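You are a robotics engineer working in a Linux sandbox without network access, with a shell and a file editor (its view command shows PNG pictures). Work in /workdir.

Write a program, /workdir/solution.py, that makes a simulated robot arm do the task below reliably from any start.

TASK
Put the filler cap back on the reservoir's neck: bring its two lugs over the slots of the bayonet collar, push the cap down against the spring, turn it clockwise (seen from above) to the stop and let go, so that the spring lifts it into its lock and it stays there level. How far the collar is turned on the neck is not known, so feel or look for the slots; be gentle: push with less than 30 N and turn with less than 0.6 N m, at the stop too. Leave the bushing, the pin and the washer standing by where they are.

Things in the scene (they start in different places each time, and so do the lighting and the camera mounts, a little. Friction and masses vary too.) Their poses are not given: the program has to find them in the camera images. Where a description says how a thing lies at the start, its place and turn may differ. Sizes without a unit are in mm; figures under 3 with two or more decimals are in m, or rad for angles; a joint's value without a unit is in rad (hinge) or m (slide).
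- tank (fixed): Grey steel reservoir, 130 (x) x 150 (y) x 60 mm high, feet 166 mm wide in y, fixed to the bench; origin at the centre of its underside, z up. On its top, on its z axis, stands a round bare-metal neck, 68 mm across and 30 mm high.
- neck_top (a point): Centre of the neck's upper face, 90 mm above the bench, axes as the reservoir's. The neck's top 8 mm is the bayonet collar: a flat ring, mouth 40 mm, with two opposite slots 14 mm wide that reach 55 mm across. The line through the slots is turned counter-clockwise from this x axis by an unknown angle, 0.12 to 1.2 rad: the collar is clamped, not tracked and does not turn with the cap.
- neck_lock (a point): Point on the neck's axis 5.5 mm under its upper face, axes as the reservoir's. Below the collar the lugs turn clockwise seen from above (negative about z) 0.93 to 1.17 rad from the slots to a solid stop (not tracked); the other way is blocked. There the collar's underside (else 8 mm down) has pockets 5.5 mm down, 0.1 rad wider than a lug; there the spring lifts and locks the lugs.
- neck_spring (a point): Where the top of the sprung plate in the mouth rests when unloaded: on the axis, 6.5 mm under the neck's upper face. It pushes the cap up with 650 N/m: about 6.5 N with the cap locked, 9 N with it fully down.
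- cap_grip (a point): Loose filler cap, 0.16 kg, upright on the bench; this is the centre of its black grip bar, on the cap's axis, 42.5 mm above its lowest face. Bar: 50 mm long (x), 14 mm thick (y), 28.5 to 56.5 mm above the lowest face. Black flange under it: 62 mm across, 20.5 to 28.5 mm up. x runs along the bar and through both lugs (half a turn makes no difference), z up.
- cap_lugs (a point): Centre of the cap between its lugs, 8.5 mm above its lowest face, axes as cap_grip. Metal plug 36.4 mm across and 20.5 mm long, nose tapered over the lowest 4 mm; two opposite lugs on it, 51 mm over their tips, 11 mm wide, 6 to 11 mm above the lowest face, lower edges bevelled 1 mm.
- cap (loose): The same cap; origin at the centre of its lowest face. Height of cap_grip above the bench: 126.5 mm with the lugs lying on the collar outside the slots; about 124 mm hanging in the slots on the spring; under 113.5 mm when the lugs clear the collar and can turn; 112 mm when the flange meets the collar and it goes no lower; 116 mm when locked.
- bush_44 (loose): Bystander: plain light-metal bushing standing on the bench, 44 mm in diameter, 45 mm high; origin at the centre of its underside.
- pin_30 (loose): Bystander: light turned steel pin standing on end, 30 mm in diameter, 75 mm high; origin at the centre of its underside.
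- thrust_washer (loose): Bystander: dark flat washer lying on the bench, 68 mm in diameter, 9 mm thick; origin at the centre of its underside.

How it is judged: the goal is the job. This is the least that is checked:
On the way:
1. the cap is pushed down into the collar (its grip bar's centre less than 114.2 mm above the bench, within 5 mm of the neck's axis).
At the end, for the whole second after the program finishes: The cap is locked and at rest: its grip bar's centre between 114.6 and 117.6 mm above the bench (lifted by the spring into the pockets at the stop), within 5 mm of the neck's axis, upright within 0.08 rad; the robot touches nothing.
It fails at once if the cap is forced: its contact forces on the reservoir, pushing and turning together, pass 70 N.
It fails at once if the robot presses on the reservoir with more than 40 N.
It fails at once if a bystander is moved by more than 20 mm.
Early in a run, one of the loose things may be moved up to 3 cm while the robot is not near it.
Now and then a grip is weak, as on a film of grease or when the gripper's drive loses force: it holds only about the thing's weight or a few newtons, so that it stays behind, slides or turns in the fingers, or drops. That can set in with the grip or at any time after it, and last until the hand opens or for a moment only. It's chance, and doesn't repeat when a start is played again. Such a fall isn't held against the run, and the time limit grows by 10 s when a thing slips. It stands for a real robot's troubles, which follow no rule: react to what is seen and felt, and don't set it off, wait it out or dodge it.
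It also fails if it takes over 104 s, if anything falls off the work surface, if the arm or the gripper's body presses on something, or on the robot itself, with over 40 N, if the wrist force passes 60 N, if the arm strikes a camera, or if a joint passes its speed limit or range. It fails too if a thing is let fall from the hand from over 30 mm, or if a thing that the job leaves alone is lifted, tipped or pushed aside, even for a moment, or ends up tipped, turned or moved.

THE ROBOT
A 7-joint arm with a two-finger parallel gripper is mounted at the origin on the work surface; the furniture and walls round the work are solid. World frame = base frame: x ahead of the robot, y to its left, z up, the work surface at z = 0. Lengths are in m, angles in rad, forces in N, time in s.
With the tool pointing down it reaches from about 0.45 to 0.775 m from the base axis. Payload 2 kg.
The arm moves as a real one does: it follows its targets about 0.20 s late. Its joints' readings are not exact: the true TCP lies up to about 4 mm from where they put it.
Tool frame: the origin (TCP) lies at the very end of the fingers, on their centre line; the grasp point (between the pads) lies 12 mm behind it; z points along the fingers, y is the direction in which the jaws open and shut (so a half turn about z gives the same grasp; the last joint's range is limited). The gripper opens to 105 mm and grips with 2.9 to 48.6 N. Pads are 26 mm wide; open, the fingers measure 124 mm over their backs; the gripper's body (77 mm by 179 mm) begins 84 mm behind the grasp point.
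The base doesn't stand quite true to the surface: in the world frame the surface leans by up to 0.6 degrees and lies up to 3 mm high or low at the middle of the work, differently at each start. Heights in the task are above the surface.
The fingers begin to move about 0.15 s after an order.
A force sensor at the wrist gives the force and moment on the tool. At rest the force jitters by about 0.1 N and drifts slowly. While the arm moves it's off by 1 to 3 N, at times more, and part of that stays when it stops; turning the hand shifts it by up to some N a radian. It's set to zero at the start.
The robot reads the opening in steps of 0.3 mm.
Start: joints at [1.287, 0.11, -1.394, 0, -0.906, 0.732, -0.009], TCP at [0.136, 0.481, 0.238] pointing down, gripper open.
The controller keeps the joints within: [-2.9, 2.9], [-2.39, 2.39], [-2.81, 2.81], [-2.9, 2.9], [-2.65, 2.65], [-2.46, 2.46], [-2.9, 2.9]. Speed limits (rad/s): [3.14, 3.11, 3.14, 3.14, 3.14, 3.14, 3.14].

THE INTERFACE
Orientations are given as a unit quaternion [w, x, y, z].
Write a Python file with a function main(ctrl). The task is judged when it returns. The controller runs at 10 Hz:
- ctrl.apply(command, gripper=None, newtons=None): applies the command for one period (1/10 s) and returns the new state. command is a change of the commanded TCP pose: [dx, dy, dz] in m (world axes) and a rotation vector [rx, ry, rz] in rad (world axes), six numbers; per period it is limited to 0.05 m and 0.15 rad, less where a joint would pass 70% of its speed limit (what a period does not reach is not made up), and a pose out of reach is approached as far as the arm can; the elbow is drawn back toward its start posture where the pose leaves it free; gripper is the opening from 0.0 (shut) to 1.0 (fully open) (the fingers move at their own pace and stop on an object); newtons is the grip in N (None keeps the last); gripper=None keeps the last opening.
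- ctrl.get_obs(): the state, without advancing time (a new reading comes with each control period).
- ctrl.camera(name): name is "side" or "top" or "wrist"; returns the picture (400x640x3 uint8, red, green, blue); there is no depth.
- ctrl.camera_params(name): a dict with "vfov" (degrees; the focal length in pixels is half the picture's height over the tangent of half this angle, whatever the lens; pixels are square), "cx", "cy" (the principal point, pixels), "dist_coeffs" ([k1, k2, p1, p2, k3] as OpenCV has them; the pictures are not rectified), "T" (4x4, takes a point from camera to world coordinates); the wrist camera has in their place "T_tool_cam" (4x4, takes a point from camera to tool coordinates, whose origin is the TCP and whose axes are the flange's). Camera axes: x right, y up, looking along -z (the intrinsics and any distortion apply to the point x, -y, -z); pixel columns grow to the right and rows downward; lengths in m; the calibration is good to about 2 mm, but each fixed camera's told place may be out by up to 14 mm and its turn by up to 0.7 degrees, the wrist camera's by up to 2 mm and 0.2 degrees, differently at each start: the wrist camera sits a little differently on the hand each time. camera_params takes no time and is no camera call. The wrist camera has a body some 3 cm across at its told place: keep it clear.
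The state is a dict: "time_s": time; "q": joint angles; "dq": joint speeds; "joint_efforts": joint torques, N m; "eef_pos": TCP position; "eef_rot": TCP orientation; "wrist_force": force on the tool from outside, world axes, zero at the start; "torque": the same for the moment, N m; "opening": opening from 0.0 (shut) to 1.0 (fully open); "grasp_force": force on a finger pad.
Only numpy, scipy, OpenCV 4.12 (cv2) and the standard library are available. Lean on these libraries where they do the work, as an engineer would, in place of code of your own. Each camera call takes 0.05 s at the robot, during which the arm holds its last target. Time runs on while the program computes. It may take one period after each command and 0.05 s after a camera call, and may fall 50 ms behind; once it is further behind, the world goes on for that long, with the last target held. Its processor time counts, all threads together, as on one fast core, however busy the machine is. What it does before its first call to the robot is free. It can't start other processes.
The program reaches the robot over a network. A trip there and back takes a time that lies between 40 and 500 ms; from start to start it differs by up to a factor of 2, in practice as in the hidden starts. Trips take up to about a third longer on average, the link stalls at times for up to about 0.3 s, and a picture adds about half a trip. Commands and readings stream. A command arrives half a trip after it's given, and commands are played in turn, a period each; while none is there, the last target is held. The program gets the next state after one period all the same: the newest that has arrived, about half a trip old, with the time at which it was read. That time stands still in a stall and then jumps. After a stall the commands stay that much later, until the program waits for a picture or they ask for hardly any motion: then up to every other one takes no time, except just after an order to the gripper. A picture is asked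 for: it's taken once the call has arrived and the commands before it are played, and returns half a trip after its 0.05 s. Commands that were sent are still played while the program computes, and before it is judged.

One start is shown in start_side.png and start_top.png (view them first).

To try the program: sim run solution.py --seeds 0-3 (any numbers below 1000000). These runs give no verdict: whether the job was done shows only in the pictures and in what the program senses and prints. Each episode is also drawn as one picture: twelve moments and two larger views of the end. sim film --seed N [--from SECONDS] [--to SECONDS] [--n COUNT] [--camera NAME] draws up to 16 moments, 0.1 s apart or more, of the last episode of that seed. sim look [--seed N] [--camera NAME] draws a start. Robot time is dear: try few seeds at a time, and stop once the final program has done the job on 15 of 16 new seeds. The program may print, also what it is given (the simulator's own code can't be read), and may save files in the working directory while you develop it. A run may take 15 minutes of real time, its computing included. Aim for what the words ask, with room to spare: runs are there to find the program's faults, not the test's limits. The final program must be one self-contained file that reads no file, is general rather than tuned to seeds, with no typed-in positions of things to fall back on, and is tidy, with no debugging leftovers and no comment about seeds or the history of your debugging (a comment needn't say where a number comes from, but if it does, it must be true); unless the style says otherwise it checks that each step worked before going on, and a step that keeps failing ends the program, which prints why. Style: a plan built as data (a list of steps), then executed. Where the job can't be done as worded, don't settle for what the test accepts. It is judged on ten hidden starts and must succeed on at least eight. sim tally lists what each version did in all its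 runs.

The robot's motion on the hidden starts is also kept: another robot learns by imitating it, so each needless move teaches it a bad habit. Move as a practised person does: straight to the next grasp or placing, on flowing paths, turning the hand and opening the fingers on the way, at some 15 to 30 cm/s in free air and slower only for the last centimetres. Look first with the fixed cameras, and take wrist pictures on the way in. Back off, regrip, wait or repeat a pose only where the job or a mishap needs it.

View /workdir/start_side.png

View /workdir/start_top.png

```bash
cd /workdir; ls -la; sim --help; sim run --help; sim look --help; sim film --help; nproc; python -V
```

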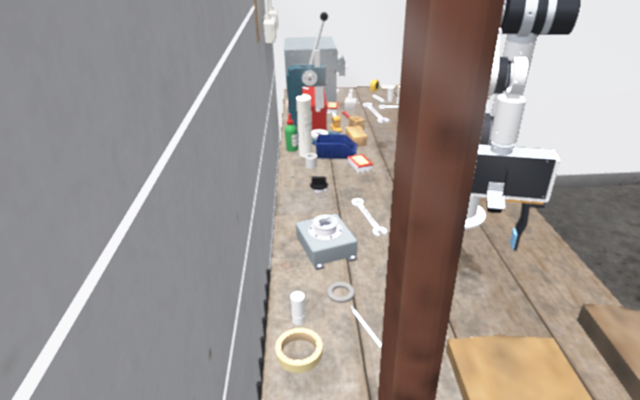

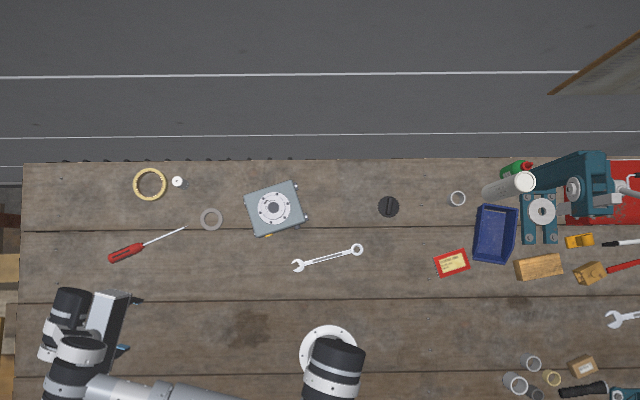

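```text
total 684
drwxr-xr-x  3 agent agent   4096 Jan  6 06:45 .
drwxr-xr-x 23 root  root    4096 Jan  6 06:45 ..
drwxr-xr-x  2 agent agent   4096 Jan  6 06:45 pics
-rw-r--r--  1 agent agent 293263 Jan  1  1970 start_side.png
-rw-r--r--  1 agent agent 393132 Jan  1  1970 start_top.png
usage: sim [-h] {run,look,film,tally} ...

positional arguments:
  {run,look,film,tally}

options:
  -h, --help            show this help message and exit
usage: sim run [-h] [--seeds SEEDS] [--film] program

positional arguments:
  program

options:
  -h, --help     show this help message and exit
  --seeds SEEDS
  --film
usage: sim look [-h] [--seed SEED] [--camera CAMERA]

options:
  -h, --help       show this help message and exit
  --seed SEED
  --camera CAMERA
usage: sim film [-h] [--seed SEED] [--from START] [--to STOP] [--n N]
                [--camera CAMERA]

options:
  -h, --help       show this help message and exit
  --seed SEED
  --from START
  --to STOP
  --n N
  --camera CAMERA
4
Python 3.13.15
```

```bash
cd /workdir; for s in 0 1 2 3 4 5; do sim look --seed $s; done; sim look --seed 0 --camera wrist; ls -la . pics; sim tally
```

```text
picture: /workdir/pics/look_1.png
picture: /workdir/pics/look_2.png
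picture: /workdir/pics/look_3.png
picture: /workdir/pics/look_4.png
picture: /workdir/pics/look_5.png
picture: /workdir/pics/look_6.png
picture: /workdir/pics/look_7.png
.:
total 684
drwxr-xr-x  3 agent agent   4096 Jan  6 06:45 .
drwxr-xr-x 23 root  root    4096 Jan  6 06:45 ..
drwxr-xr-x  2 agent agent   4096 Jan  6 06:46 pics
-rw-r--r--  1 agent agent 293263 Jan  1  1970 start_side.png
-rw-r--r--  1 agent agent 393132 Jan  1  1970 start_top.png

pics:
total 2116
drwxr-xr-x 2 agent agent   4096 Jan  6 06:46 .
drwxr-xr-x 3 agent agent   4096 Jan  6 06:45 ..
-rw-r--r-- 1 agent agent 293058 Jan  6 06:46 look_1.png
-rw-r--r-- 1 agent agent 295056 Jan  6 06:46 look_2.png
-rw-r--r-- 1 agent agent 296786 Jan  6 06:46 look_3.png
-rw-r--r-- 1 agent agent 300307 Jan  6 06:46 look_4.png
-rw-r--r-- 1 agent agent 291713 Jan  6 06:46 look_5.png
-rw-r--r-- 1 agent agent 299853 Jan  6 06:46 look_6.png
-rw-r--r-- 1 agent agent 360701 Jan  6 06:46 look_7.png
no runs yet
```

```bash
cd /workdir; mkdir -p d; cat > probe0.py <<'E'
import numpy as np, cv2, pickle, time
def main(ctrl):
    o=ctrl.get_obs()
    d={'obs':o}
    for n in ('top','side','wrist'):
        d[n]=ctrl.camera(n); d[n+'_p']=ctrl.camera_params(n)
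        print(n,d[n+'_p'], ctrl.get_obs()['time_s'])
    print(o)
    pickle.dump(d,open('/workdir/d/p0_%d.pkl'%(time.time()*1000),'wb'))
E
sim run probe0.py --seeds 0-7; ls d
```

View /workdir/pics/look_7.png

```text
seed 0: ran (1.88 s)
  peaks (forces smoothed over 0.04 s; joint_speed as a share of its limit): {'wrist_N': 0.02, 'joint_speed': 0.0}
  printed:
    top {'vfov': 45.95352443024996, 'cx': 320.7571754948488, 'cy': 207.40014853935554, 'dist_coeffs': array([-0.00573965,  0.        ,  0.        ,  0.        ,  0.        ]), 'T': array([[-0.0030056 ,  0.99768708, -0.06790773,  0.33621673],
           [-0.99998485, -0.00331179, -0.00439674,  0.04176799],
           [-0.00461146,  0.06789348,  0.99768192,  1.39886275],
           [ 0.        ,  0.        ,  0.        ,  1.        ]])} 0.1417
    side {'vfov': 48.22210689925924, 'cx': 319.2336597546074, 'cy': 197.6574512046714, 'dist_coeffs': array([0.01617035, 0.        , 0.        , 0.        , 0.        ]), 'T': array([[-0.99906014, -0.02649885,  0.03430229,  0.44828627],
           [ 0.04305207, -0.51469627,  0.856291  ,  1.1579672 ],
           [-0.00503547,  0.85696299,  0.51535335,  0.76209012],
           [ 0.        ,  0.        ,  0.        ,  1.        ]])} 0.3417
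    wrist {'vfov': 65.16324766384263, 'cx': 317.3821295834985, 'cy': 205.04726327136802, 'dist_coeffs': array([0.01105002, 0.        , 0.        , 0.        , 0.        ]), 'T_tool_cam': array([[-8.40488084e-04, -9.59934162e-01, -2.80224370e-01,
            -8.29260391e-02],
           [-9.99999520e-01,  9.48025850e-04, -2.48210816e-04,
            -1.74437339e-03],
           [ 5.03925988e-04,  2.80224027e-01, -9.59934498e-01,
            -1.77173033e-01],
           [ 0.00000000e+00,  0.00000000e+00,  0.00000000e+00,
             1.00000000e+00]])} 0.5333
    {'time_s': 0.0, 'q': array([ 1.28709245e+00,  1.10659991e-01, -1.39454292e+00,  7.94872789e-05,
           -9.06099057e-01,  7.31677101e-01, -8.88440582e-03]), 'dq': array([-2.17253763e-03, -9.94214531e-04, -9.18926544e-04,  4.19798277e-05,
           -9.89974686e-04,  2.21678430e-03,  4.95448673e-04]), 'joint_efforts': array([-6.29095833e-02, -2.11545700e+01,  1.76061222e+01, -5.50749505e-01,
            1.43750378e+00,  7.62233432e-03,  3.83465826e-02]), 'eef_pos': array([0.13556381, 0.48099769, 0.23788016]), 'eef_rot': array([-5.80045620e-04, -6.03585758e-01,  7.97297781e-01, -3.81654132e-04]), 'wrist_force': array([0., 0., 0.]), 'torque': array([-0.00160423, -0.00103768, -0.00241302]), 'grasp_force': 0.0, 'opening': 1.0000950751093365}
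seed 1: ran (2.07 s)
  peaks (forces smoothed over 0.04 s; joint_speed as a share of its limit): {'wrist_N': 0.01, 'joint_speed': 0.0}
  printed:
    top {'vfov': 45.95352443024996, 'cx': 320.7571754948488, 'cy': 207.40014853935554, 'dist_coeffs': array([-0.00573965,  0.        ,  0.        ,  0.        ,  0.        ]), 'T': array([[-1.90059475e-02,  9.99172633e-01, -3.59558416e-02,
             3.37327506e-01],
           [-9.99818702e-01, -1.89520527e-02,  1.83918231e-03,
             4.26416796e-02],
           [ 1.15622363e-03,  3.59842783e-02,  9.99351687e-01,
             1.38579080e+00],
           [ 0.00000000e+00,  0.00000000e+00,  0.00000000e+00,
             1.00000000e+00]])} 0.1917
    side {'vfov': 48.22210689925924, 'cx': 319.2336597546074, 'cy': 197.6574512046714, 'dist_coeffs': array([0.01617035, 0.        , 0.        , 0.        , 0.        ]), 'T': array([[-0.99810917, -0.02834655,  0.05453954,  0.47239582],
           [ 0.06132481, -0.51938314,  0.85233821,  1.16677769],
           [ 0.00416607,  0.85407121,  0.52013942,  0.77607283],
           [ 0.        ,  0.        ,  0.        ,  1.        ]])} 0.4417
    wrist {'vfov': 65.16324766384263, 'cx': 317.3821295834985, 'cy': 205.04726327136802, 'dist_coeffs': array([0.01105002, 0.        , 0.        , 0.        , 0.        ]), 'T_tool_cam': array([[-8.40488084e-04, -9.59934162e-01, -2.80224370e-01,
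            -8.29262302e-02],
           [-9.99999520e-01,  9.48025850e-04, -2.48210816e-04,
            -1.74328348e-03],
           [ 5.03925988e-04,  2.80224027e-01, -9.59934498e-01,
            -1.77175342e-01],
           [ 0.00000000e+00,  0.00000000e+00,  0.00000000e+00,
             1.00000000e+00]])} 0.7
    {'time_s': 0.0, 'q': array([ 1.28710755e+00,  1.10656264e-01, -1.39455716e+00,  7.25653985e-05,
           -9.06100458e-01,  7.31707693e-01, -8.90441374e-03]), 'dq': array([-1.79168774e-03, -7.40650983e-05,  2.07374855e-03,  1.79969332e-03,
            1.34992591e-03,  1.67410384e-03,  1.16644171e-03]), 'joint_efforts': array([-2.16883191e-01, -3.02262346e+01,  1.76452087e+01, -5.23140794e-01,
            1.50327124e+00,  8.18788178e-03,  3.77583516e-02]), 'eef_pos': array([0.13555484, 0.48098363, 0.23787542]), 'eef_rot': array([-5.95045028e-04, -6.03599561e-01,  7.97287312e-01, -3.97101347e-04]), 'wrist_force': array([0., 0., 0.]), 'torque': array([ 0.00238119, -0.00544806,  0.00161186]), 'grasp_force': 0.0, 'opening': 1.0000950751093365}
seed 2: ran (1.97 s)
  peaks (forces smoothed over 0.04 s; joint_speed as a share of its limit): {'wrist_N': 0.02, 'joint_speed': 0.0}
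  printed:
    top {'vfov': 45.95352443024996, 'cx': 320.7571754948488, 'cy': 207.40014853935554, 'dist_coeffs': array([-0.00573965,  0.        ,  0.        ,  0.        ,  0.        ]), 'T': array([[-0.03064011,  0.99698774, -0.07125052,  0.31663888],
           [-0.99943269, -0.03155632, -0.01176879,  0.02066188],
           [-0.01398174,  0.0708495 ,  0.99738902,  1.42226618],
           [ 0.        ,  0.        ,  0.        ,  1.        ]])} 0.1667
    side {'vfov': 48.22210689925924, 'cx': 319.2336597546074, 'cy': 197.6574512046714, 'dist_coeffs': array([0.01617035, 0.        , 0.        , 0.        , 0.        ]), 'T': array([[-0.99843512, -0.04865173,  0.02757393,  0.47188619],
           [ 0.04923753, -0.53101665,  0.84592965,  1.16083396],
           [-0.02651373,  0.84596355,  0.53258117,  0.78116566],
           [ 0.        ,  0.        ,  0.        ,  1.        ]])} 0.3833
    wrist {'vfov': 65.16324766384263, 'cx': 317.3821295834985, 'cy': 205.04726327136802, 'dist_coeffs': array([0.01105002, 0.        , 0.        , 0.        , 0.        ]), 'T_tool_cam': array([[-8.40488084e-04, -9.59934162e-01, -2.80224370e-01,
            -8.29228414e-02],
           [-9.99999520e-01,  9.48025850e-04, -2.48210816e-04,
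            -1.74394587e-03],
           [ 5.03925988e-04,  2.80224027e-01, -9.59934498e-01,
            -1.77179031e-01],
           [ 0.00000000e+00,  0.00000000e+00,  0.00000000e+00,
             1.00000000e+00]])} 0.6083
    {'time_s': 0.0, 'q': array([ 1.28711469e+00,  1.10667131e-01, -1.39455047e+00,  7.75993693e-05,
           -9.06106435e-01,  7.31710808e-01, -8.89724926e-03]), 'dq': array([ 0.00123602,  0.00072996,  0.0014635 , -0.00149556,  0.0011848 ,
            0.00084433,  0.00011863]), 'joint_efforts': array([-2.26046454e-02, -3.06774245e+01,  1.75594439e+01, -5.45858603e-01,
            1.44256825e+00,  1.39887536e-02, -6.68356313e-03]), 'eef_pos': array([0.13554906, 0.48098398, 0.23787259]), 'eef_rot': array([-6.01864983e-04, -6.03599680e-01,  7.97287216e-01, -3.99046992e-04]), 'wrist_force': array([0., 0., 0.]), 'torque': array([ 0.0005997 ,  0.00312865, -0.00170398]), 'grasp_force': 0.0, 'opening': 1.0000950751093365}
seed 3: ran (1.97 s)
  peaks (forces smoothed over 0.04 s; joint_speed as a share of its limit): {'wrist_N': 0.02, 'joint_speed': 0.0}
  printed:
    top {'vfov': 45.95352443024996, 'cx': 320.7571754948488, 'cy': 207.40014853935554, 'dist_coeffs': array([-0.00573965,  0.        ,  0.        ,  0.        ,  0.        ]), 'T': array([[-1.21962689e-02,  9.98018410e-01, -6.17292816e-02,
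             3.19417235e-01],
           [-9.99924215e-01, -1.22765625e-02, -9.21617304e-04,
             2.65316398e-02],
           [-1.67761442e-03,  6.17133632e-02,  9.98092504e-01,
             1.41308064e+00],
           [ 0.00000000e+00,  0.00000000e+00,  0.00000000e+00,
             1.00000000e+00]])} 0.1667
    side {'vfov': 48.22210689925924, 'cx': 319.2336597546074, 'cy': 197.6574512046714, 'dist_coeffs': array([0.01617035, 0.        , 0.        , 0.        , 0.        ]), 'T': array([[-9.99807888e-01,  4.84409339e-04,  1.95946989e-02,
             4.39927343e-01],
           [ 1.64135562e-02, -5.25736771e-01,  8.50488943e-01,
             1.16512034e+00],
           [ 1.07136385e-02,  8.50647173e-01,  5.25627820e-01,
             7.73126892e-01],
           [ 0.00000000e+00,  0.00000000e+00,  0.00000000e+00,
             1.00000000e+00]])} 0.3833
    wrist {'vfov': 65.16324766384263, 'cx': 317.3821295834985, 'cy': 205.04726327136802, 'dist_coeffs': array([0.01105002, 0.        , 0.        , 0.        , 0.        ]), 'T_tool_cam': array([[-8.40488084e-04, -9.59934162e-01, -2.80224370e-01,
            -8.29251747e-02],
           [-9.99999520e-01,  9.48025850e-04, -2.48210816e-04,
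            -1.74437639e-03],
           [ 5.03925988e-04,  2.80224027e-01, -9.59934498e-01,
            -1.77174362e-01],
           [ 0.00000000e+00,  0.00000000e+00,  0.00000000e+00,
             1.00000000e+00]])} 0.6083
    {'time_s': 0.0, 'q': array([ 1.28709863e+00,  1.10663703e-01, -1.39455905e+00,  7.18146960e-05,
           -9.06082695e-01,  7.31698398e-01, -8.89450886e-03]), 'dq': array([ 3.44512101e-04,  1.12977603e-03, -3.90505270e-06, -9.86957168e-04,
           -5.33683619e-04, -1.27298664e-03,  4.20108457e-04]), 'joint_efforts': array([  0.20218759, -30.59352194,  20.50112709,  -0.55126332,
             1.44728207,   0.03499245,   0.04625111]), 'eef_pos': array([0.13556206, 0.48099132, 0.23787217]), 'eef_rot': array([-5.87704201e-04, -6.03592039e-01,  7.97293015e-01, -3.92113026e-04]), 'wrist_force': array([0., 0., 0.]), 'torque': array([-0.00158479, -0.00220314, -0.00336899]), 'grasp_force': 0.0, 'opening': 1.0000950751093365}
seed 4: ran (1.82 s)
  peaks (forces smoothed over 0.04 s; joint_speed as a share of its limit): {'wrist_N': 0.01, 'joint_speed': 0.0}
  printed:
    top {'vfov': 45.95352443024996, 'cx': 320.7571754948488, 'cy': 207.40014853935554, 'dist_coeffs': array([-0.00573965,  0.        ,  0.        ,  0.        ,  0.        ]), 'T': array([[-0.03761125,  0.99713226, -0.06567084,  0.33748366],
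           [-0.99927464, -0.037137  ,  0.00842796,  0.04235324],
           [ 0.00596498,  0.06594019,  0.99780575,  1.38172172],
           [ 0.        ,  0.        ,  0.        ,  1.        ]])} 0.1333
    side {'vfov': 48.22210689925924, 'cx': 319.2336597546074, 'cy': 197.6574512046714, 'dist_coeffs': array([0.01617035, 0.        , 0.        , 0.        , 0.        ]), 'T': array([[-0.99937876,  0.02455357,  0.02528288,  0.46014009],
           [ 0.00912448, -0.51266021,  0.8585431 ,  1.16625463],
           [ 0.03404182,  0.85824043,  0.51211768,  0.77936555],
           [ 0.        ,  0.        ,  0.        ,  1.        ]])} 0.3083
    wrist {'vfov': 65.16324766384263, 'cx': 317.3821295834985, 'cy': 205.04726327136802, 'dist_coeffs': array([0.01105002, 0.        , 0.        , 0.        , 0.        ]), 'T_tool_cam': array([[-8.40488084e-04, -9.59934162e-01, -2.80224370e-01,
            -8.29273978e-02],
           [-9.99999520e-01,  9.48025850e-04, -2.48210816e-04,
            -1.74253378e-03],
           [ 5.03925988e-04,  2.80224027e-01, -9.59934498e-01,
            -1.77175331e-01],
           [ 0.00000000e+00,  0.00000000e+00,  0.00000000e+00,
             1.00000000e+00]])} 0.4833
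    {'time_s': 0.0, 'q': array([ 1.28710835e+00,  1.10660410e-01, -1.39455351e+00,  8.71648188e-05,
           -9.06098681e-01,  7.31701636e-01, -8.91598815e-03]), 'dq': array([-6.60617910e-04, -8.95166560e-04, -1.25548611e-03,  2.93667602e-05,
            1.46877488e-03,  8.21413248e-05, -3.32534570e-04]), 'joint_efforts': array([-1.53890305e-01, -2.09396010e+01,  1.75910751e+01, -5.55780109e-01,
            1.45940937e+00,  4.88619652e-02, -1.66677038e-02]), 'eef_pos': array([0.13554975, 0.48098926, 0.23787505]), 'eef_rot': array([-5.96445758e-04, -6.03604881e-01,  7.97283287e-01, -3.89062776e-04]), 'wrist_force': array([0., 0., 0.]), 'torque': array([ 0.00625761, -0.00449448,  0.00671996]), 'grasp_force': 0.0, 'opening': 1.0000950751093365}
seed 5: ran (2.01 s)
  peaks (forces smoothed over 0.04 s; joint_speed as a share of its limit): {'wrist_N': 0.03, 'joint_speed': 0.0}
  printed:
    top {'vfov': 45.95352443024996, 'cx': 320.7571754948488, 'cy': 207.40014853935554, 'dist_coeffs': array([-0.00573965,  0.        ,  0.        ,  0.        ,  0.        ]), 'T': array([[-0.02567402,  0.99650904, -0.07943917,  0.30554513],
           [-0.99965084, -0.02608897, -0.00418982,  0.02590553],
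           [-0.00624768,  0.07930387,  0.99683091,  1.41119898],
           [ 0.        ,  0.        ,  0.        ,  1.        ]])} 0.175
    side {'vfov': 48.22210689925924, 'cx': 319.2336597546074, 'cy': 197.6574512046714, 'dist_coeffs': array([0.01617035, 0.        , 0.        , 0.        , 0.        ]), 'T': array([[-0.99727174, -0.0535401 ,  0.0508187 ,  0.47366394],
           [ 0.07162182, -0.53512864,  0.84172897,  1.14957751],
           [-0.01787171,  0.84307224,  0.53750331,  0.77536975],
           [ 0.        ,  0.        ,  0.        ,  1.        ]])} 0.4083
    wrist {'vfov': 65.16324766384263, 'cx': 317.3821295834985, 'cy': 205.04726327136802, 'dist_coeffs': array([0.01105002, 0.        , 0.        , 0.        , 0.        ]), 'T_tool_cam': array([[-8.40488084e-04, -9.59934162e-01, -2.80224370e-01,
            -8.29226378e-02],
           [-9.99999520e-01,  9.48025850e-04, -2.48210816e-04,
            -1.74472859e-03],
           [ 5.03925988e-04,  2.80224027e-01, -9.59934498e-01,
            -1.77177466e-01],
           [ 0.00000000e+00,  0.00000000e+00,  0.00000000e+00,
             1.00000000e+00]])} 0.65
    {'time_s': 0.0, 'q': array([ 1.28710752e+00,  1.10657535e-01, -1.39455377e+00,  6.24603016e-05,
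           -9.06091048e-01,  7.31683626e-01, -8.91926607e-03]), 'dq': array([-9.16559071e-04, -2.00875030e-03,  6.90605152e-04, -3.90280648e-05,
            2.76395937e-04, -2.69852274e-03, -1.19121306e-03]), 'joint_efforts': array([-3.88067270e-02, -3.07642802e+01,  2.05137921e+01, -6.11486834e-01,
            1.41114114e+00,  5.67482158e-03,  5.53227214e-02]), 'eef_pos': array([0.13556252, 0.48099492, 0.23787712]), 'eef_rot': array([-5.77754970e-04, -6.03605211e-01,  7.97283051e-01, -3.90526918e-04]), 'wrist_force': array([0., 0., 0.]), 'torque': array([-0.00052884,  0.00141554,  0.00226912]), 'grasp_force': 0.0, 'opening': 1.0000950751093365}
seed 6: ran (1.98 s)
  peaks (forces smoothed over 0.04 s; joint_speed as a share of its limit): {'wrist_N': 0.02, 'joint_speed': 0.0}
  printed:
    top {'vfov': 45.95352443024996, 'cx': 320.7571754948488, 'cy': 207.40014853935554, 'dist_coeffs': array([-0.00573965,  0.        ,  0.        ,  0.        ,  0.        ]), 'T': array([[ 2.79443074e-02,  9.97857479e-01, -5.91571393e-02,
             3.19731622e-01],
           [-9.99609281e-01,  2.78578232e-02, -2.28631372e-03,
             1.96406451e-02],
           [-6.33426119e-04,  5.91979150e-02,  9.98246065e-01,
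             1.41806552e+00],
           [ 0.00000000e+00,  0.00000000e+00,  0.00000000e+00,
             1.00000000e+00]])} 0.1667
    side {'vfov': 48.22210689925924, 'cx': 319.2336597546074, 'cy': 197.6574512046714, 'dist_coeffs': array([0.01617035, 0.        , 0.        , 0.        , 0.        ]), 'T': array([[-9.99112826e-01, -2.18952334e-02,  3.59744172e-02,
             4.53123525e-01],
           [ 4.21035124e-02, -5.38068484e-01,  8.41848918e-01,
             1.16250212e+00],
           [ 9.24221577e-04,  8.42616701e-01,  5.38512991e-01,
             7.88940725e-01],
           [ 0.00000000e+00,  0.00000000e+00,  0.00000000e+00,
             1.00000000e+00]])} 0.3917
    wrist {'vfov': 65.16324766384263, 'cx': 317.3821295834985, 'cy': 205.04726327136802, 'dist_coeffs': array([0.01105002, 0.        , 0.        , 0.        , 0.        ]), 'T_tool_cam': array([[-8.40488084e-04, -9.59934162e-01, -2.80224370e-01,
            -8.29261727e-02],
           [-9.99999520e-01,  9.48025850e-04, -2.48210816e-04,
            -1.74354387e-03],
           [ 5.03925988e-04,  2.80224027e-01, -9.59934498e-01,
            -1.77174807e-01],
           [ 0.00000000e+00,  0.00000000e+00,  0.00000000e+00,
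             1.00000000e+00]])} 0.625
    {'time_s': 0.0, 'q': array([ 1.28709628e+00,  1.10651477e-01, -1.39455681e+00,  7.57178274e-05,
           -9.06113654e-01,  7.31712758e-01, -8.90188429e-03]), 'dq': array([ 0.00019889, -0.0011704 , -0.00075717,  0.00089628, -0.00041682,
           -0.00118464,  0.00015611]), 'joint_efforts': array([-1.50488919e-01, -2.09559716e+01,  1.76216747e+01, -5.63496567e-01,
            1.42281567e+00,  2.11742415e-02,  8.71130213e-03]), 'eef_pos': array([0.13555711, 0.48097595, 0.23787696]), 'eef_rot': array([-6.01250151e-04, -6.03594138e-01,  7.97291412e-01, -3.99749289e-04]), 'wrist_force': array([0., 0., 0.]), 'torque': array([0.002753  , 0.00100185, 0.00127686]), 'grasp_force': 0.0, 'opening': 1.0000950751093365}
seed 7: ran (1.88 s)
  peaks (forces smoothed over 0.04 s; joint_speed as a share of its limit): {'wrist_N': 0.02, 'joint_speed': 0.0}
  printed:
    top {'vfov': 45.95352443024996, 'cx': 320.7571754948488, 'cy': 207.40014853935554, 'dist_coeffs': array([-0.00573965,  0.        ,  0.        ,  0.        ,  0.        ]), 'T': array([[-0.01123621,  0.99810762, -0.06045607,  0.31808377],
           [-0.99972961, -0.0099824 ,  0.02100142,  0.03664826],
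           [ 0.02035818,  0.0606757 ,  0.9979499 ,  1.38399752],
           [ 0.        ,  0.        ,  0.        ,  1.        ]])} 0.15
    side {'vfov': 48.22210689925924, 'cx': 319.2336597546074, 'cy': 197.6574512046714, 'dist_coeffs': array([0.01617035, 0.        , 0.        , 0.        , 0.        ]), 'T': array([[-0.99967476,  0.00238756,  0.02539023,  0.44403555],
           [ 0.02045643, -0.51943653,  0.85426414,  1.14121405],
           [ 0.01522822,  0.8545057 ,  0.51921875,  0.76216546],
           [ 0.        ,  0.        ,  0.        ,  1.        ]])} 0.3417
    wrist {'vfov': 65.16324766384263, 'cx': 317.3821295834985, 'cy': 205.04726327136802, 'dist_coeffs': array([0.01105002, 0.        , 0.        , 0.        , 0.        ]), 'T_tool_cam': array([[-8.40488084e-04, -9.59934162e-01, -2.80224370e-01,
            -8.29281764e-02],
           [-9.99999520e-01,  9.48025850e-04, -2.48210816e-04,
            -1.74168552e-03],
           [ 5.03925988e-04,  2.80224027e-01, -9.59934498e-01,
            -1.77176161e-01],
           [ 0.00000000e+00,  0.00000000e+00,  0.00000000e+00,
             1.00000000e+00]])} 0.5333
    {'time_s': 0.0, 'q': array([ 1.28709163e+00,  1.10669801e-01, -1.39455643e+00,  5.62562693e-05,
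           -9.06092326e-01,  7.31686621e-01, -8.90228154e-03]), 'dq': array([-2.20935616e-05,  1.26051048e-04,  2.02983300e-03, -1.17350424e-03,
            2.04742393e-05,  6.87558386e-04, -9.61379833e-04]), 'joint_efforts': array([ 1.21626303e-01, -3.07907262e+01,  2.04416567e+01, -4.90565141e-01,
            1.41265765e+00, -2.98802452e-02,  4.13696681e-02]), 'eef_pos': array([0.13557182, 0.48098923, 0.23786972]), 'eef_rot': array([-5.83612992e-04, -6.03591938e-01,  7.97293091e-01, -3.98736996e-04]), 'wrist_force': array([0., 0., 0.]), 'torque': array([-0.00336051,  0.00225048,  0.0060967 ]), 'grasp_force': 0.0, 'opening': 1.0000950751093365}
8 run
p0_1799218015289.pkl
p0_1799218015426.pkl
p0_1799218015476.pkl
p0_1799218016011.pkl
p0_1799218022700.pkl
p0_1799218022901.pkl
p0_1799218027464.pkl
p0_1799218027837.pkl
```

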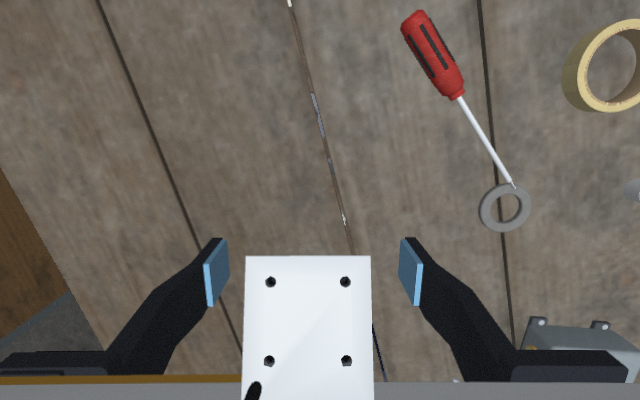

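```bash
cd /workdir; cat > v.py <<'E'
import pickle,glob,cv2,numpy as np
fs=sorted(glob.glob('d/p0_*'))
D=[pickle.load(open(f,'rb')) for f in fs]
t=[cv2.resize(d['top'][130:330,100:560,::-1],None,fx=2,fy=2,interpolation=cv2.INTER_CUBIC) for d in D]
cv2.imwrite('d/tops.png',np.vstack([np.hstack(t[i:i+2]) for i in range(0,8,2)]))
t=[cv2.resize(d['side'][120:380,230:430,::-1],None,fx=2,fy=2,interpolation=cv2.INTER_CUBIC) for d in D]
cv2.imwrite('d/sides.png',np.vstack([np.hstack(t[i:i+4]) for i in range(0,8,4)]))
E
python v.py
```

View /workdir/d/tops.png

View /workdir/d/sides.png

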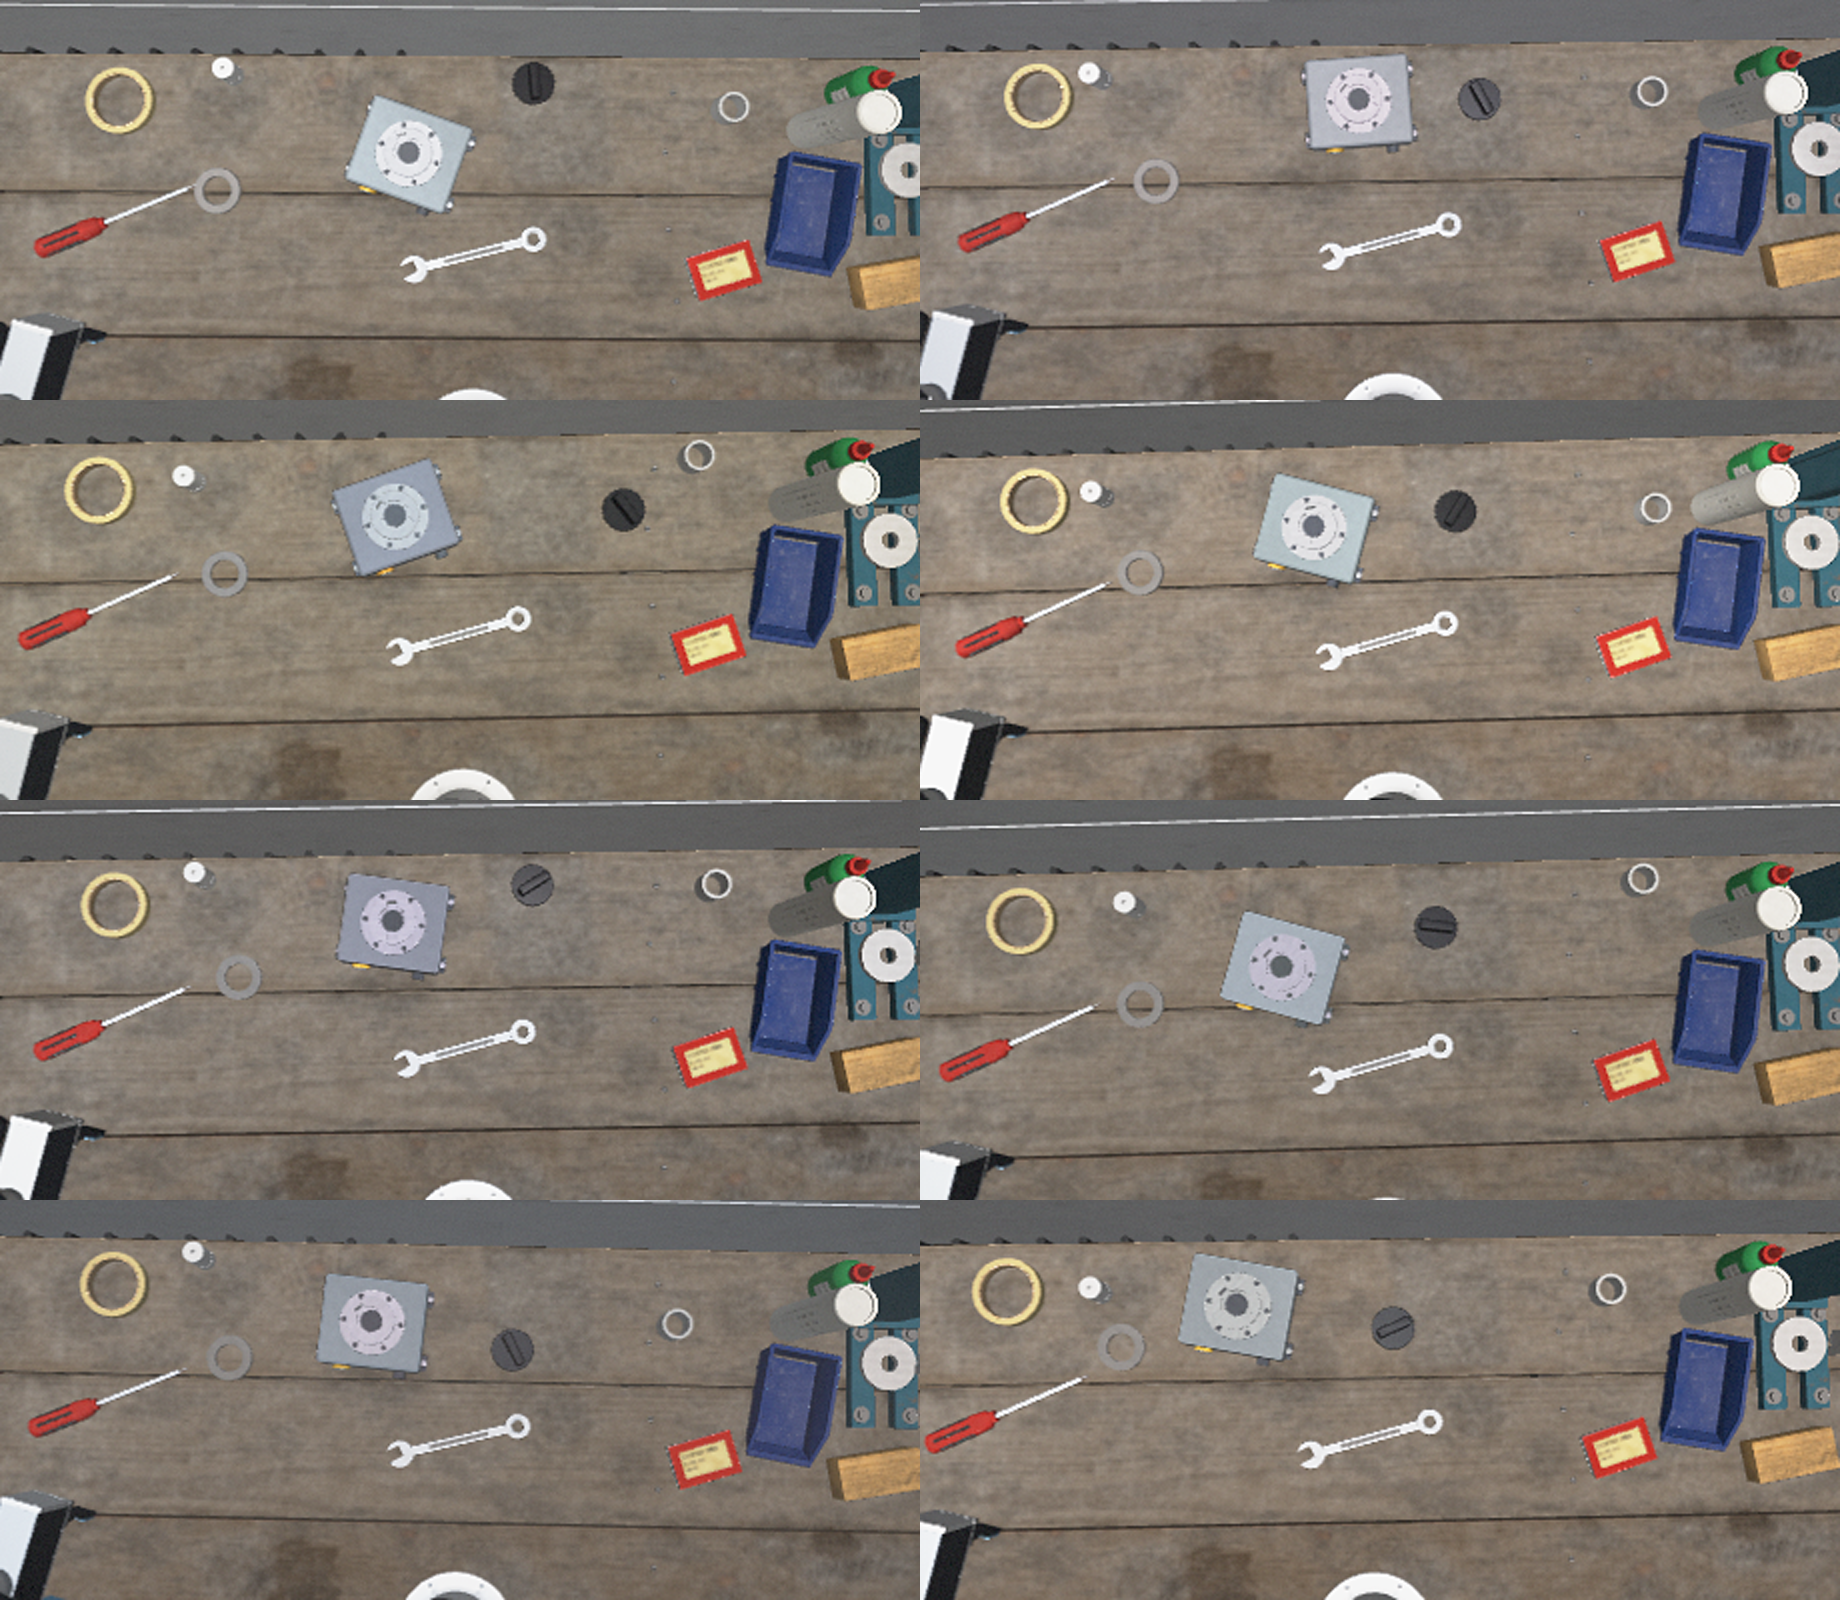

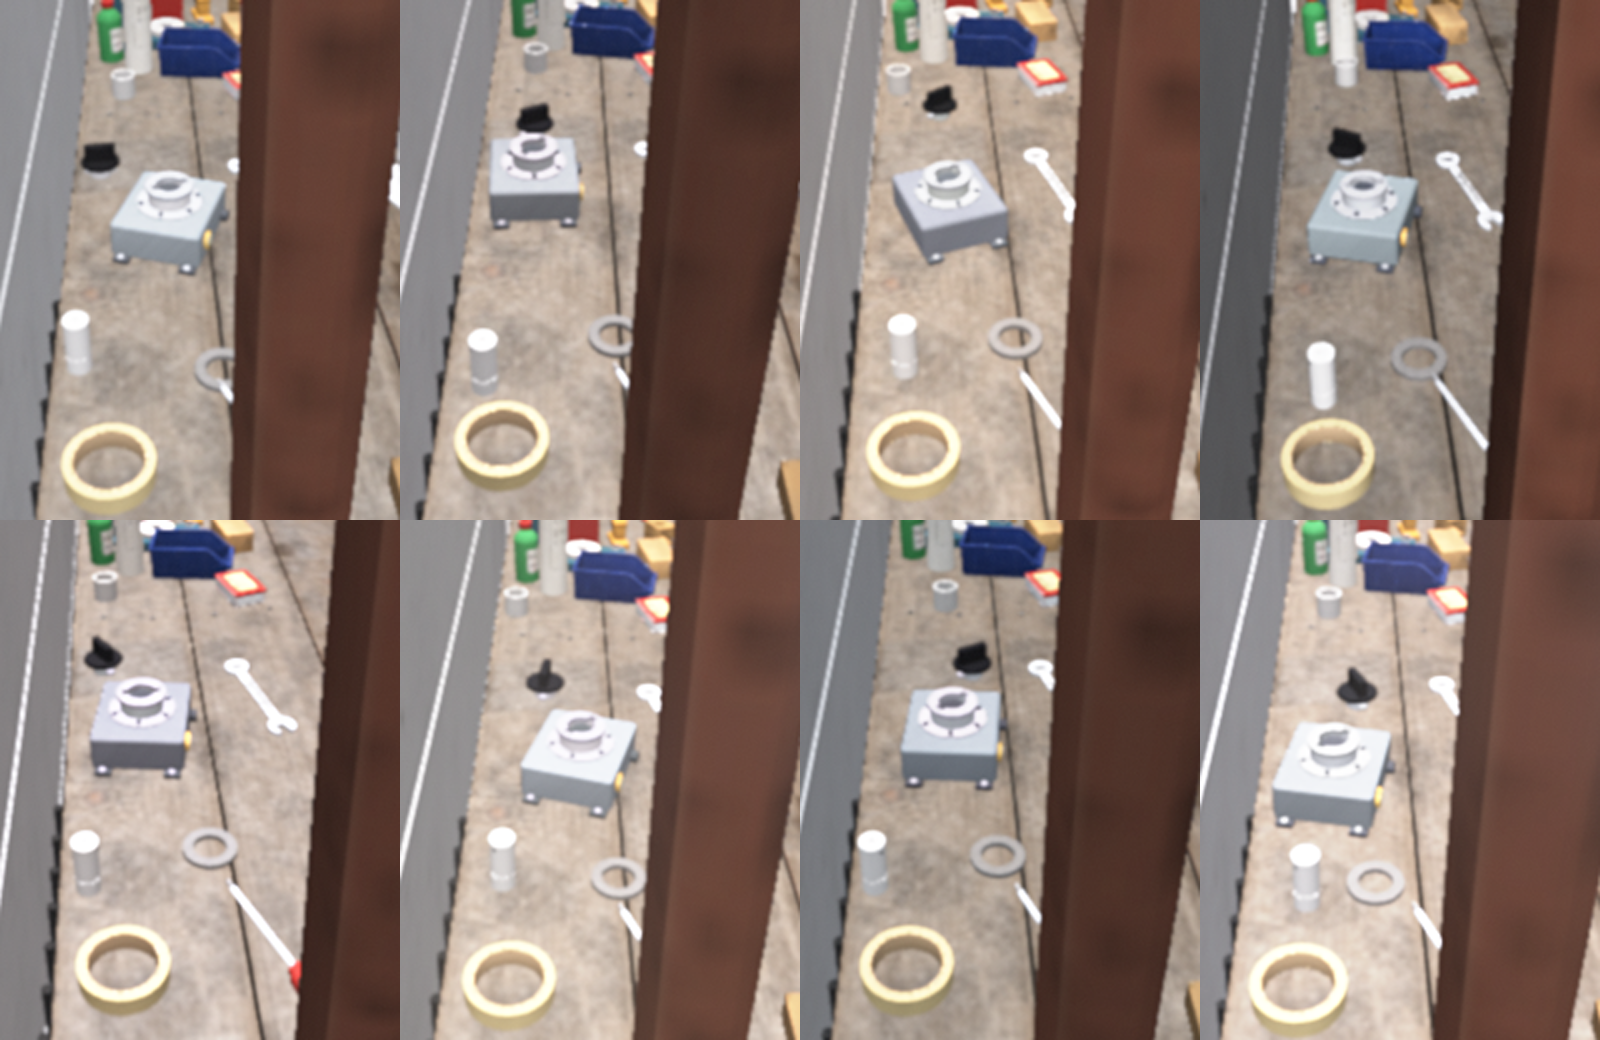

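```bash
cd /workdir; cat > cam.py <<'E'
import numpy as np, cv2
def KD(p,h=400):
    f=h/2/np.tan(np.radians(p['vfov'])/2)
    return np.array([[f,0,p['cx']],[0,f,p['cy']],[0,0,1]]),np.array(p['dist_coeffs'],float)
F=np.diag([1,-1,-1.])
def proj(p,T,P):
    K,D=KD(p); P=np.asarray(P,float); c=((P.reshape(-1,3)-T[:3,3])@T[:3,:3])@F
    x=c[:,:2]/c[:,2:]; r2=(x**2).sum(1,keepdims=True); x=x*(1+D[0]*r2)
    return (x*K[0,0]+K[:2,2]).reshape(P.shape[:-1]+(2,))
def ray(p,T,uv):
    K,D=KD(p); x=cv2.undistortPoints(np.array(uv,float).reshape(-1,1,2),K,D).reshape(-1,2)
    return np.c_[x,np.ones(len(x))]@F@T[:3,:3].T
def hit(p,T,uv,z):
    d=ray(p,T,uv); return T[:3,3]+d*((z-T[2,3])/d[:,2:])
def ortho(img,p,T,c,z,half,res):
    n=int(2*half/res); g=(np.arange(n)-(n-1)/2)*res
    X,Y=np.meshgrid(c[0]-g,c[1]-g,indexing='ij')
    uv=proj(p,T,np.stack([X,Y,np.full_like(X,z)],-1)).astype('f4')
    return cv2.remap(img,uv[...,0],uv[...,1],cv2.INTER_CUBIC)
E
cat > v.py <<'E'
import pickle,glob,cv2,numpy as np
from cam import *
fs=sorted(glob.glob('d/p0_*'))
D=[pickle.load(open(f,'rb')) for f in fs]
out=[]
for d in D[:2]:
    p=d['top_p']; o=ortho(d['top'],p,p['T'],(0.4,0),0,0.5,0.00125).copy()
    for x in np.arange(0,0.9,0.1):
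        r=int((0.4-x)/0.00125+399.5); cv2.line(o,(0,r),(800,r),(0,255,0),1); cv2.putText(o,'%.1f'%x,(0,r),0,0.5,(0,255,0))
    out.append(o)
    # white lines
    g=d['top'].mean(2); 
    for col in (100,300,500):
        c=g[:150,col]; rows=[i for i in range(2,148) if c[i]==c[max(0,i-4):i+5].max() and c[i]>np.median(c)+15]
        print(col,rows)
    g=d['side'].mean(2)
    for row in (150,250,380):
        c=g[row,:275]; print('s',row,[i for i in range(2,272) if c[i]==c[max(0,i-8):i+9].max() and c[i]>np.median(c)+25])
cv2.imwrite('d/o.png',np.hstack(out)[...,::-1])
cv2.imwrite('d/o2.png',cv2.resize(np.vstack([D[0]['top'],D[0]['side']])[...,::-1],None,fx=2,fy=2))
E
python v.py
```

View /workdir/d/o.png

View /workdir/d/o2.png

```text
100 [75, 132]
300 [76, 133]
500 [77, 134]
s 150 [139, 143, 254]
s 250 [72, 234]
s 380 [209, 262]
100 [77, 132]
300 [74, 129]
500 [71, 126]
s 150 [137, 141, 142, 257]
s 250 [60, 68, 69, 233, 266]
s 380 [201, 247, 257]
```

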